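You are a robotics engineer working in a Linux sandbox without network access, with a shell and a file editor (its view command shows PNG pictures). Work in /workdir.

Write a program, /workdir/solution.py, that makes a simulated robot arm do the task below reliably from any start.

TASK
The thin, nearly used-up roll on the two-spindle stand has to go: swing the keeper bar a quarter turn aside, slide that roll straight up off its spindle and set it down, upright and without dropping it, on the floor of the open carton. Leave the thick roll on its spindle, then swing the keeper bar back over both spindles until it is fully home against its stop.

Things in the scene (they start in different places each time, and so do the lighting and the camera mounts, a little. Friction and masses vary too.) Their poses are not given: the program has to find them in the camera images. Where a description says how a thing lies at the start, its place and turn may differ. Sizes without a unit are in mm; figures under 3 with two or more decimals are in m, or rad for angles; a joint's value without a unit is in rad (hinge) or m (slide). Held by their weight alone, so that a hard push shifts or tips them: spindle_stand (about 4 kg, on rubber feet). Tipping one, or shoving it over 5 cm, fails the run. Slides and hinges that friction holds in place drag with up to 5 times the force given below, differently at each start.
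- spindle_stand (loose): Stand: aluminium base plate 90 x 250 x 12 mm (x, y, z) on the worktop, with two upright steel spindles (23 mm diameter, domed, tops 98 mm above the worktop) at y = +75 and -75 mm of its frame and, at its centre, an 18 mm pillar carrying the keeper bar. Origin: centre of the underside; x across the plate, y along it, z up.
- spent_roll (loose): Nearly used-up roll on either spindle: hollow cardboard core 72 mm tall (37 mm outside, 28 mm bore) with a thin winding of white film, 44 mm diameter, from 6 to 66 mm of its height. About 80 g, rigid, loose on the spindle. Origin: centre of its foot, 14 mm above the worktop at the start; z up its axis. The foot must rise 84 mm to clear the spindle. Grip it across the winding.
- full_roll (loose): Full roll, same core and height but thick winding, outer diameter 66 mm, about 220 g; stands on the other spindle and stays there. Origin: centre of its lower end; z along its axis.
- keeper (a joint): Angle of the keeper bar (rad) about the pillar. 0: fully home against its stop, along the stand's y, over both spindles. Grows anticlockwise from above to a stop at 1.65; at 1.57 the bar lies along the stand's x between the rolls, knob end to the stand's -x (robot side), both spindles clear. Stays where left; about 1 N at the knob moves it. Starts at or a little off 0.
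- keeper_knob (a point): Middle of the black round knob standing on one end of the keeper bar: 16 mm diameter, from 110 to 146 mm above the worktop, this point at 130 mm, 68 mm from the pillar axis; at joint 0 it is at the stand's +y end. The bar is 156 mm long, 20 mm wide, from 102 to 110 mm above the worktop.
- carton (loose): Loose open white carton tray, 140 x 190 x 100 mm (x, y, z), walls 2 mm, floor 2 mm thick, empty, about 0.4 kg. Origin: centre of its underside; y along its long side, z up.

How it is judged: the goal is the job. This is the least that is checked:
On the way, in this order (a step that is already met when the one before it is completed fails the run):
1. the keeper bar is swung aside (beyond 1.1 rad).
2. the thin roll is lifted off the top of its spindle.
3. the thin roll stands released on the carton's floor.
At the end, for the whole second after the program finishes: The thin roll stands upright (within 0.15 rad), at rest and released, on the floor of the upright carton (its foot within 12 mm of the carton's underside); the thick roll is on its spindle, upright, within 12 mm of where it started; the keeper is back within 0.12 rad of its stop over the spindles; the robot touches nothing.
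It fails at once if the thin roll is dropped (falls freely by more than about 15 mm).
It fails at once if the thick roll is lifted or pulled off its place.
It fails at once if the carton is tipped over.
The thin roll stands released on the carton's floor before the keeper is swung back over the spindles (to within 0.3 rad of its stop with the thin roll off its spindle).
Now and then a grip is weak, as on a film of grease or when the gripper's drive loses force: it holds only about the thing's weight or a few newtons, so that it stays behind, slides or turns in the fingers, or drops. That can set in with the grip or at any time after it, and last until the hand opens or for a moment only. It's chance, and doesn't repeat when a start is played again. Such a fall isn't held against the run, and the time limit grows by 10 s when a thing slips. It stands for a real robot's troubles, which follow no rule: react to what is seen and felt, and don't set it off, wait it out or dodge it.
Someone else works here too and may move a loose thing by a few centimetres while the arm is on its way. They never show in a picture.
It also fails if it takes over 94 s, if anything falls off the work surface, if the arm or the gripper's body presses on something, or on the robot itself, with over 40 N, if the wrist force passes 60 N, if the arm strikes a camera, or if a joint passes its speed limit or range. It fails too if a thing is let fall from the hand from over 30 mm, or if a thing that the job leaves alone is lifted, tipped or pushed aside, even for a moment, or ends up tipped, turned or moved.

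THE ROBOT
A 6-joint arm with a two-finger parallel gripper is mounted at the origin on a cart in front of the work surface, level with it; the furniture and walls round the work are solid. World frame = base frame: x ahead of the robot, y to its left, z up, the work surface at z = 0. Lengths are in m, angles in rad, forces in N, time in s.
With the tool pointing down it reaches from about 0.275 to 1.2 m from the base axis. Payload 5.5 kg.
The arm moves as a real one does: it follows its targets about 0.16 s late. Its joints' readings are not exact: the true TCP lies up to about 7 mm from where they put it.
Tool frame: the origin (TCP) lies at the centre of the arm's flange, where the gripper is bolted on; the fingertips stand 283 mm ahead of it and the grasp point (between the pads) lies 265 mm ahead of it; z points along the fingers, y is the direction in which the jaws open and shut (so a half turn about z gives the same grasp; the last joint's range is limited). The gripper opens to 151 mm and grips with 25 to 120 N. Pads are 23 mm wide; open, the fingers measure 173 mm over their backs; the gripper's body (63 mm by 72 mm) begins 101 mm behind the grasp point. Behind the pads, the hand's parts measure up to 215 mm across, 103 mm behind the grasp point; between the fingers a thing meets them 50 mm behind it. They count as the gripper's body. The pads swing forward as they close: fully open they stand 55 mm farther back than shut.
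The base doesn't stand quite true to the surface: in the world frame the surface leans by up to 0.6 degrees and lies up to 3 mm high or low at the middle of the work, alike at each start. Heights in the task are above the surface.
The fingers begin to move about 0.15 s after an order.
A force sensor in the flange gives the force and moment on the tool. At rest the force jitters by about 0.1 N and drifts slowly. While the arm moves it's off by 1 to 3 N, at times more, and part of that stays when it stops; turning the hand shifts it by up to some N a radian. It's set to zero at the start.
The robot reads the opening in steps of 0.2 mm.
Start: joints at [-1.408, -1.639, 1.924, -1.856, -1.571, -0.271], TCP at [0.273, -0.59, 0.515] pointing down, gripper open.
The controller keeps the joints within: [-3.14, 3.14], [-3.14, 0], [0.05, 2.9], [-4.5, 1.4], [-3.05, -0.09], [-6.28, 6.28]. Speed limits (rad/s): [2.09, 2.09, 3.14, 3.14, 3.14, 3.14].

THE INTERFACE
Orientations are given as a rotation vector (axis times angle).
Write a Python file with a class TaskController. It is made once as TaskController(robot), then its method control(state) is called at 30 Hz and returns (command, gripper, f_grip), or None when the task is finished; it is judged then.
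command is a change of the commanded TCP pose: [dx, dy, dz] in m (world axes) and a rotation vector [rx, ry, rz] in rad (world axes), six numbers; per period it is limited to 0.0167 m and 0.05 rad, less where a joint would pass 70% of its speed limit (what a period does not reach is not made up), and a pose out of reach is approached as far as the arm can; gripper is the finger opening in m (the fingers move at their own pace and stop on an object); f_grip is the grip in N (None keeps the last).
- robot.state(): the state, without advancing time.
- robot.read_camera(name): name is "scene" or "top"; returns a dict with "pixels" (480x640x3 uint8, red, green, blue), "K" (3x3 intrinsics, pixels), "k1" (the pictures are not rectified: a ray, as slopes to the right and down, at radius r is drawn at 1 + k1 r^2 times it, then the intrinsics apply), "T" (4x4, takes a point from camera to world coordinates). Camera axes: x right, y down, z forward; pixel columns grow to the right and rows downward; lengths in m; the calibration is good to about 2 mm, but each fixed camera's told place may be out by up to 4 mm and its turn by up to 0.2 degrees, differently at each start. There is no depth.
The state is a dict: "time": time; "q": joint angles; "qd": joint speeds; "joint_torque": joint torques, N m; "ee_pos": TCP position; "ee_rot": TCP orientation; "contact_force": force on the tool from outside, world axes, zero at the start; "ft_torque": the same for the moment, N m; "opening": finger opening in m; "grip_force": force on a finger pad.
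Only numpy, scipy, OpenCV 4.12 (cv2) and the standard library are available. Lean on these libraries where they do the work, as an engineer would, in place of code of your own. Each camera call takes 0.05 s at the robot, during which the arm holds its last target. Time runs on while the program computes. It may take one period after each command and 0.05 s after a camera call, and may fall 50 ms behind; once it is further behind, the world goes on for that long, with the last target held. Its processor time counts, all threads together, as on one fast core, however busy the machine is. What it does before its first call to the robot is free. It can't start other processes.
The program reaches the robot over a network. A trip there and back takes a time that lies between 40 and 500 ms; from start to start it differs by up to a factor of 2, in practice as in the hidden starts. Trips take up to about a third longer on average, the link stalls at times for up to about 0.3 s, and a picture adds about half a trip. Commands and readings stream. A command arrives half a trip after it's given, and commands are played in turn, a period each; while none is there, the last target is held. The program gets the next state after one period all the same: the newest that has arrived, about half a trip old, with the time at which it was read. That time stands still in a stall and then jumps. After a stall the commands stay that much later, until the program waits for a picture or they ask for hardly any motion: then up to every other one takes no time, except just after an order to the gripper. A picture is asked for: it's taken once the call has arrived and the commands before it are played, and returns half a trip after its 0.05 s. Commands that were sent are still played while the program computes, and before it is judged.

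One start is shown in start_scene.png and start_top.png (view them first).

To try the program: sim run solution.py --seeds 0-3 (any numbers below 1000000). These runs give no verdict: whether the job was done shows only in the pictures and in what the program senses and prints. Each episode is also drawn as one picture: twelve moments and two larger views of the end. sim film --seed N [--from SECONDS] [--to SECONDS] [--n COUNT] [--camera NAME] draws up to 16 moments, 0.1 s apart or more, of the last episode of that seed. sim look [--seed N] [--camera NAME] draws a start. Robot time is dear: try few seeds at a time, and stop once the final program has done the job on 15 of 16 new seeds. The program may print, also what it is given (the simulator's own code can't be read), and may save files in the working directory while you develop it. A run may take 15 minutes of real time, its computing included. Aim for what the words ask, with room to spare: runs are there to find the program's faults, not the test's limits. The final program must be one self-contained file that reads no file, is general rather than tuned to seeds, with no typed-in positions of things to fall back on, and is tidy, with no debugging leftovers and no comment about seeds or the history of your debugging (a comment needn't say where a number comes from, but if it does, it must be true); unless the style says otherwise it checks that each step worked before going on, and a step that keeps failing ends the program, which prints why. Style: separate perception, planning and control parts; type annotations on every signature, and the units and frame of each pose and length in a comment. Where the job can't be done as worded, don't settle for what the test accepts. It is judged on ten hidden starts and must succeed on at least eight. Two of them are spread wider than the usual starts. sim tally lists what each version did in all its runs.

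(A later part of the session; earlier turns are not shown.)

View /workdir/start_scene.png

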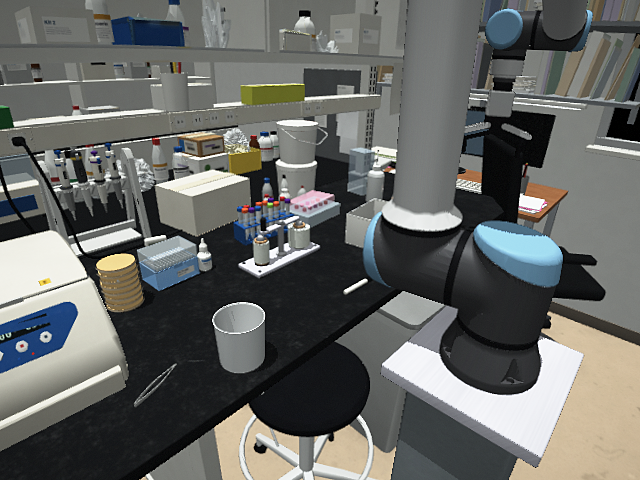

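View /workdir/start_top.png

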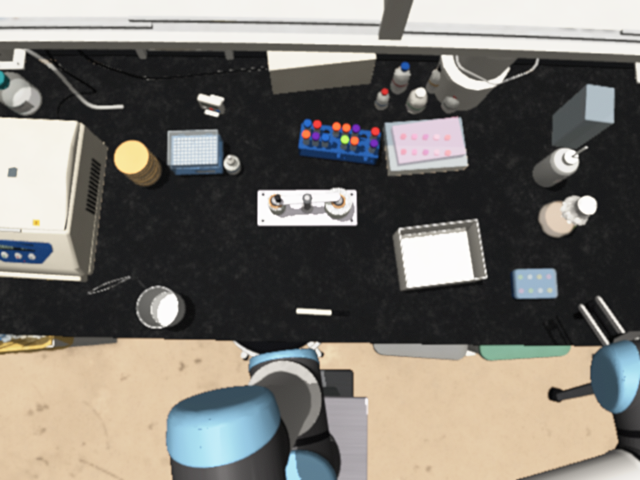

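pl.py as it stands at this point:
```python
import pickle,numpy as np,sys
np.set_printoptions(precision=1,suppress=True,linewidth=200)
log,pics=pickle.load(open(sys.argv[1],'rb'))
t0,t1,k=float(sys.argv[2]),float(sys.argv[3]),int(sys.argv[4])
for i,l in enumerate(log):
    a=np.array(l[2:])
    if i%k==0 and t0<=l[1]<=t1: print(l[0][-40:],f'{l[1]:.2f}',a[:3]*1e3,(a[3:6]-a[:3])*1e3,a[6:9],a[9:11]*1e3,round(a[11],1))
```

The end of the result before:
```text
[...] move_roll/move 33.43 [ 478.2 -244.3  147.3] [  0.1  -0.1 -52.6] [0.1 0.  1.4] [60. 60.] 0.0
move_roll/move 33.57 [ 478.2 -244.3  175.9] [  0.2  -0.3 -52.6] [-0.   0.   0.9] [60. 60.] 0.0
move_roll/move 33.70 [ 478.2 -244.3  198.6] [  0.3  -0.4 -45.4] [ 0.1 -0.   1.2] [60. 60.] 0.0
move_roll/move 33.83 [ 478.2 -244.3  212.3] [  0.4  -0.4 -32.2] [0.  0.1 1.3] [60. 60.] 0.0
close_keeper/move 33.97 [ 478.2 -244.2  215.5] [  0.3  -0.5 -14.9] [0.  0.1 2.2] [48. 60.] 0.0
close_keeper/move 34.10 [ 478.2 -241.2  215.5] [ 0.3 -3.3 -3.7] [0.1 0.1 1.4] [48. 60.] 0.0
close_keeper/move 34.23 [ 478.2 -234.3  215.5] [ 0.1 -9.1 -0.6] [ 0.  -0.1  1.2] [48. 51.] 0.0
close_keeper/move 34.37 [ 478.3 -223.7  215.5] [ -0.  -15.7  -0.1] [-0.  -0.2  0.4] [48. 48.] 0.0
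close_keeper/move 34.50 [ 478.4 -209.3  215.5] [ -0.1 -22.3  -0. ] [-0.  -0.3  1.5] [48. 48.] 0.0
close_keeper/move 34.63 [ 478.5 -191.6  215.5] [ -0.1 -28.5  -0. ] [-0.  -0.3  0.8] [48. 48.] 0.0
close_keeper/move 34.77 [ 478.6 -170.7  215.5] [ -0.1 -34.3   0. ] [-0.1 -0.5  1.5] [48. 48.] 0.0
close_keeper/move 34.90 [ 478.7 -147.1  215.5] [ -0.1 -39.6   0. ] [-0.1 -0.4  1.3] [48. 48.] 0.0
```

```bash
cd /workdir; python3 - <<'E'
import pickle,glob,cv2,numpy as np
rows=[]
for f in sorted(glob.glob('/workdir/data/run*')):
    log,pics=pickle.load(open(f,'rb'))
    z=lambda i,y,x:cv2.resize(pics[i][2]['pixels'][y:y+150,x:x+160,::-1],None,fx=2.4,fy=2.4,interpolation=cv2.INTER_CUBIC)
    rows.append(np.hstack([z(8,150,190),z(8,160,360),z(9,140,280),z(7,140,190),z(10,160,360)]))
cv2.imwrite('/workdir/m.png',np.vstack(rows))
E
python3 pl.py data/run_20791775.pkl 31.7 32.5 1;python3 pl.py data/run_20791775.pkl 22.1 22.9 1; python3 pl.py data/run_20788947.pkl 22.4 25 2
```

View /workdir/m.png

```text
move_roll/feel 31.70 [ 478.2 -244.3   51.5] [-0.1  0.1  3.3] [0. 0. 0.] [20.  42.4] 16.8
move_roll/feel 31.73 [ 478.2 -244.3   51.1] [-0.1  0.1  3.3] [ 0.  -0.1  0.5] [20.  42.4] 16.8
move_roll/feel 31.77 [ 478.2 -244.3   50.6] [-0.1  0.1  3.3] [-0.  -0.   0.3] [20.  42.4] 16.8
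move_roll/feel 31.80 [ 478.2 -244.3   50.1] [-0.1  0.1  3.3] [-0.  -0.1  0.6] [20.  42.4] 16.8
move_roll/feel 31.83 [ 478.2 -244.3   49.7] [-0.1  0.   3.3] [ 0.  -0.1  0.7] [20.  42.4] 16.8
move_roll/feel 31.87 [ 478.2 -244.3   49.2] [-0.   0.1  3.3] [ 0.  -0.   0.3] [20.  42.4] 16.8
move_roll/feel 31.90 [ 478.2 -244.3   48.7] [-0.1  0.1  3.3] [ 0.  -0.1  0.4] [20.  42.4] 16.8
move_roll/feel 31.93 [ 478.2 -244.3   48.3] [-0.1  0.1  3.3] [0.  0.  0.3] [20.  42.4] 16.8
move_roll/feel 31.97 [ 478.2 -244.3   47.8] [-0.1  0.1  3.3] [ 0.1 -0.1  0.7] [20.  42.4] 16.8
move_roll/feel 32.00 [ 478.2 -244.3   47.3] [-0.1  0.1  3.3] [ 0.1 -0.   0.1] [20.  42.4] 16.8
move_roll/feel 32.03 [ 478.2 -244.3   46.9] [-0.1  0.1  3.3] [ 0.  -0.1  0.5] [20.  42.4] 16.8
move_roll/feel 32.07 [ 478.2 -244.3   46.4] [-0.1  0.1  3.3] [ 0.  -0.1  0.7] [20.  42.4] 16.8
move_roll/feel 32.10 [ 478.2 -244.3   45.9] [-0.   0.1  3.3] [ 0.1 -0.1  0.3] [20.  42.4] 16.8
move_roll/feel 32.13 [ 478.2 -244.3   45.5] [-0.1  0.1  3.3] [-0.6  0.4  2.9] [20.  42.4] 17.0
move_roll/feel 32.17 [ 478.2 -244.3   48.3] [-0.  0.  0.] [-0.4  0.5  3.4] [20.  42.4] 17.0
move_roll/wait 32.20 [ 478.2 -244.3   48.3] [ 0.   0.  -0.4] [-0.2  0.6  3.3] [20.  42.4] 17.0
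move_roll/wait 32.23 [ 478.2 -244.3   48.3] [ 0.  -0.  -0.9] [-0.   0.7  3. ] [20.  42.4] 17.1
move_roll/wait 32.27 [ 478.2 -244.3   48.3] [ 0.1 -0.  -1.3] [0.2 0.5 2.7] [20.  42.4] 17.1
move_roll/wait 32.30 [ 478.2 -244.3   48.3] [ 0.   0.  -1.5] [ 0.3 -0.   1.6] [20.  42.4] 17.0
move_roll/wait 32.33 [ 478.2 -244.3   48.3] [-0.1  0.1 -1.3] [-0.1 -0.  -0.1] [20.  42.4] 16.8
move_roll/wait 32.37 [ 478.2 -244.3   48.3] [-0.1  0.1 -1.1] [ 0.  -0.  -0.2] [20.  42.4] 16.8
move_roll/wait 32.40 [ 478.2 -244.3   48.3] [-0.1  0.1 -0.8] [ 0.1 -0.   0.2] [20.  42.4] 16.8
move_roll/wait 32.43 [ 478.2 -244.3   48.3] [-0.1  0.1 -0.5] [-0.  -0.1  0.5] [20.  42.4] 16.8
move_roll/wait 32.47 [ 478.2 -244.3   48.3] [-0.   0.  -0.4] [ 0.  -0.1  0.7] [20.  42.4] 16.8
move_roll/set_opening/until 32.50 [ 478.2 -244.3   48.3] [-0.   0.  -0.3] [-0.  -0.1  0.3] [60.  42.4] 16.8
move_roll/close_to_touch 22.10 [558.3 314.   66.4] [-0.1  0.  -0. ] [-0.8 -0.   0.8] [41.5 45.2] 0.4
move_roll/close_to_touch 22.13 [558.3 314.   66.4] [-0.  0. -0.] [-0.6  0.   0.5] [40.9 44.8] 0.4
move_roll/close_to_touch/wait 22.17 [558.3 314.   66.4] [-0.  0.  0.] [-1.5 -0.1  2.7] [44.2 44.2] 4.1
move_roll/close_to_touch/wait 22.20 [558.3 314.   66.4] [0.  0.  0.1] [-2.  -0.3  3.6] [44.2 44. ] 9.9
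move_roll/wait 22.23 [558.3 314.   66.4] [0.1 0.  0.2] [-2.4 -0.4  4.5] [20.  43.6] 16.5
move_roll/wait 22.27 [558.3 314.   66.4] [0.1 0.1 0.2] [-2.9 -0.5  5.8] [20.  43.2] 23.8
move_roll/wait 22.30 [558.3 314.   66.4] [0.1 0.1 0.2] [-3.9 -0.7  7.6] [20. 43.] 30.9
move_roll/wait 22.33 [558.3 314.   66.4] [0.1 0.1 0.3] [-3.8 -0.8  8.1] [20.  42.6] 39.6
move_roll/wait 22.37 [558.3 314.   66.4] [0.2 0.1 0.3] [-3.8 -0.8  7.9] [20.  42.6] 39.6
move_roll/wait 22.40 [558.3 314.   66.4] [0.1 0.  0.2] [-0.1 -0.  -0.9] [20. 44.] 6.5
move_roll/wait 22.43 [558.3 314.   66.4] [0.  0.  0.1] [0.2 0.1 1.2] [20.  44.2] 5.0
move_roll/wait 22.47 [558.3 314.   66.4] [0.2 0.1 0.3] [-2.9 -0.6  7.9] [20.  42.6] 39.7
move_roll/wait 22.50 [558.3 314.   66.4] [0.2 0.1 0.3] [-3.1 -0.6  7.1] [20.  42.6] 39.7
move_roll/wait 22.53 [558.3 314.   66.4] [0.2 0.1 0.3] [-2.8 -0.5  6.7] [20.  42.6] 39.7
move_roll/wait 22.57 [558.3 314.   66.4] [0.2 0.1 0.3] [-2.8 -0.5  6.4] [20.  42.6] 39.7
move_roll/wait 22.60 [558.3 314.   66.4] [0.2 0.1 0.3] [-2.8 -0.5  7. ] [20.  42.6] 39.7
move_roll/wait 22.63 [558.3 314.   66.4] [0.2 0.1 0.3] [0.5 0.2 0.9] [20.  42.4] 40.0
move_roll/wait 22.67 [558.3 314.   66.4] [0.2 0.  0.2] [ 0.4 -0.1  1. ] [20.  41.8] 34.1
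move_roll/wait 22.70 [558.3 314.   66.4] [0.2 0.  0.2] [ 0.  -0.1  2. ] [20.  41.8] 34.1
move_roll/wait 22.73 [558.3 314.   66.4] [0.2 0.  0.2] [0.5 0.1 0.2] [20.  42.2] 24.4
move_roll/wait 22.77 [558.3 314.   66.4] [0.1 0.  0.1] [ 0.5 -0.   0.5] [20.  42.2] 18.8
move_roll/wait 22.80 [558.3 314.   66.4] [0.1 0.  0.1] [ 0.5 -0.   0.7] [20.  42.4] 17.3
move_roll/move 22.83 [558.3 314.   66.6] [ 0.1  0.  -0.1] [ 0.4 -0.   1. ] [20.  42.4] 17.0
move_roll/move 22.87 [558.3 314.   67.1] [ 0.1  0.  -0.6] [ 0.4 -0.   0.9] [20.  42.4] 16.8
move_roll/move 22.90 [558.3 314.   68. ] [ 0.1  0.  -1.5] [ 0.4 -0.   0.8] [20.  42.4] 16.8
move_roll/close_to_touch/wait 22.40 [573.8 -25.8  64.7] [ 0.2 -0.   0.1] [ 1.1 -0.1  3. ] [43.2 43.2] 2.6
move_roll/wait 22.47 [573.8 -25.8  64.7] [ 0.3 -0.1  0.2] [-1.3  0.4  6.1] [20.  42.6] 17.3
move_roll/wait 22.53 [573.8 -25.8  64.7] [ 0.3 -0.1  0.3] [-1.7  0.6  6. ] [20.  42.4] 24.6
move_roll/wait 22.60 [573.8 -25.8  64.7] [ 0.3 -0.1  0.4] [-3.1  0.9  8.8] [20.  41.8] 39.4
move_roll/wait 22.67 [573.8 -25.8  64.7] [ 0.2 -0.1  0.2] [ 0.8 -0.   1.1] [20.  43.2] 4.3
move_roll/wait 22.73 [573.8 -25.8  64.7] [ 0.3 -0.1  0.4] [-3.7  1.1  9.5] [20.  41.8] 39.3
move_roll/wait 22.80 [573.8 -25.8  64.7] [ 0.3 -0.1  0.4] [-3.1  0.9  8.6] [20.  41.8] 39.4
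move_roll/wait 22.87 [573.8 -25.8  64.7] [ 0.3 -0.1  0.4] [-3.   0.8  8.7] [20.  41.8] 39.4
move_roll/wait 22.93 [573.8 -25.8  64.7] [ 0.3 -0.1  0.4] [-3.   0.8  8.1] [20.  41.8] 39.4
move_roll/wait 23.00 [573.8 -25.8  64.7] [ 0.3 -0.1  0.4] [-3.   0.8  8.2] [20.  41.8] 39.4
move_roll/move 23.07 [573.8 -25.8  64.9] [ 0.3 -0.1  0.2] [-3.   0.8  8.1] [20.  41.8] 39.4
move_roll/move 23.13 [573.8 -25.8  66.3] [ 0.3 -0.1 -1.2] [-3.   0.8  8.6] [20.  41.8] 39.4
move_roll/move 23.20 [573.8 -25.8  69.1] [ 0.3 -0.1 -3.9] [-2.9  0.8  8.1] [20.  41.8] 39.5
move_roll/move 23.27 [573.8 -25.8  73.2] [ 0.3 -0.1 -7.9] [0.2 0.  1.9] [20.  41.8] 40.4
move_roll/move 23.33 [573.8 -25.8  78.5] [ -0.1   0.  -12.7] [-0.1  0.  -1.5] [20.  41.8] 40.8
move_roll/move 23.40 [573.8 -25.8  85. ] [ -0.2   0.1 -17.5] [-0.   0.  -2.1] [20.  41.8] 40.8
move_roll/move 23.47 [573.8 -25.8  92.6] [ -0.2   0.1 -22. ] [-0.   0.  -2.1] [20.  41.8] 40.8
move_roll/move 23.53 [573.8 -25.8 101. ] [ -0.2   0.1 -26.1] [-0.   0.1 -2.4] [20.  41.8] 40.8
move_roll/move 23.60 [573.8 -25.8 110.1] [ -0.2   0.1 -29.7] [-0.   0.1 -2.7] [20.  41.8] 40.8
move_roll/move 23.67 [573.8 -25.8 119.8] [ -0.2   0.1 -32.8] [-0.  -0.  -2.2] [20.  41.8] 40.8
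move_roll/move 23.73 [573.8 -25.8 129.9] [ -0.1   0.  -35.3] [ 0.  -0.  -0.7] [20.  41.8] 40.8
move_roll/move 23.80 [573.8 -25.8 140.2] [ -0.1   0.  -37.2] [ 0.1  0.  -0.8] [20.  41.8] 40.8
move_roll/move 23.87 [573.8 -25.8 150.5] [ -0.    0.  -38.3] [-0.   0.1 -1.4] [20.  41.8] 40.8
move_roll/move 23.93 [573.8 -25.8 160.6] [  0.   -0.  -38.8] [-0.   0.  -2.2] [20.  41.8] 40.8
move_roll/move 24.00 [573.8 -25.8 170.3] [  0.1  -0.  -38.5] [ 0.   0.  -1.2] [20.  41.8] 40.8
move_roll/move 24.07 [573.8 -25.8 179.4] [  0.1  -0.  -37.5] [ 0.   0.1 -0.9] [20.  41.8] 40.8
move_roll/move 24.13 [573.8 -25.8 187.8] [  0.1  -0.  -35.8] [ 0.   0.  -1.2] [20.  41.8] 40.8
move_roll/move 24.20 [573.8 -25.8 195.4] [  0.1  -0.  -33.5] [ 0.   0.  -1.9] [20.  41.8] 40.8
move_roll/move 24.27 [573.8 -25.8 201.9] [  0.2  -0.1 -30.5] [ 0.   0.1 -1.8] [20.  41.8] 40.8
move_roll/move 24.33 [573.8 -25.8 207.2] [  0.2  -0.1 -26.9] [-0.   0.1 -1.7] [20.  41.8] 40.8
move_roll/move 24.40 [573.8 -25.8 211.3] [  0.2  -0.1 -22.9] [ 0.1  0.  -1.2] [20.  41.8] 40.8
move_roll/move 24.47 [573.8 -25.8 214.1] [  0.2  -0.  -18.4] [ 0.   0.  -1.6] [20.  41.8] 40.8
move_roll/move 24.53 [573.8 -25.8 215.5] [  0.1  -0.  -13.6] [ 0.1  0.  -0.8] [20.  41.8] 40.8
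move_roll/settle/until 24.60 [573.8 -25.8 215.7] [ 0.1 -0.  -8.7] [-0.   0.1 -1.5] [20.  41.8] 40.8
move_roll/settle/until 24.67 [573.8 -25.8 215.7] [ 0.1 -0.  -4.9] [ 0.  0. -1.] [20.  41.8] 40.8
move_roll/settle/until 24.73 [573.8 -25.8 215.7] [ 0.1 -0.  -2.4] [-0.   0.  -1.1] [20.  41.8] 40.8
move_roll/settle/until 24.80 [573.8 -25.8 215.7] [ 0.1 -0.  -1. ] [ 0.   0.1 -1.2] [20.  41.8] 40.8
```

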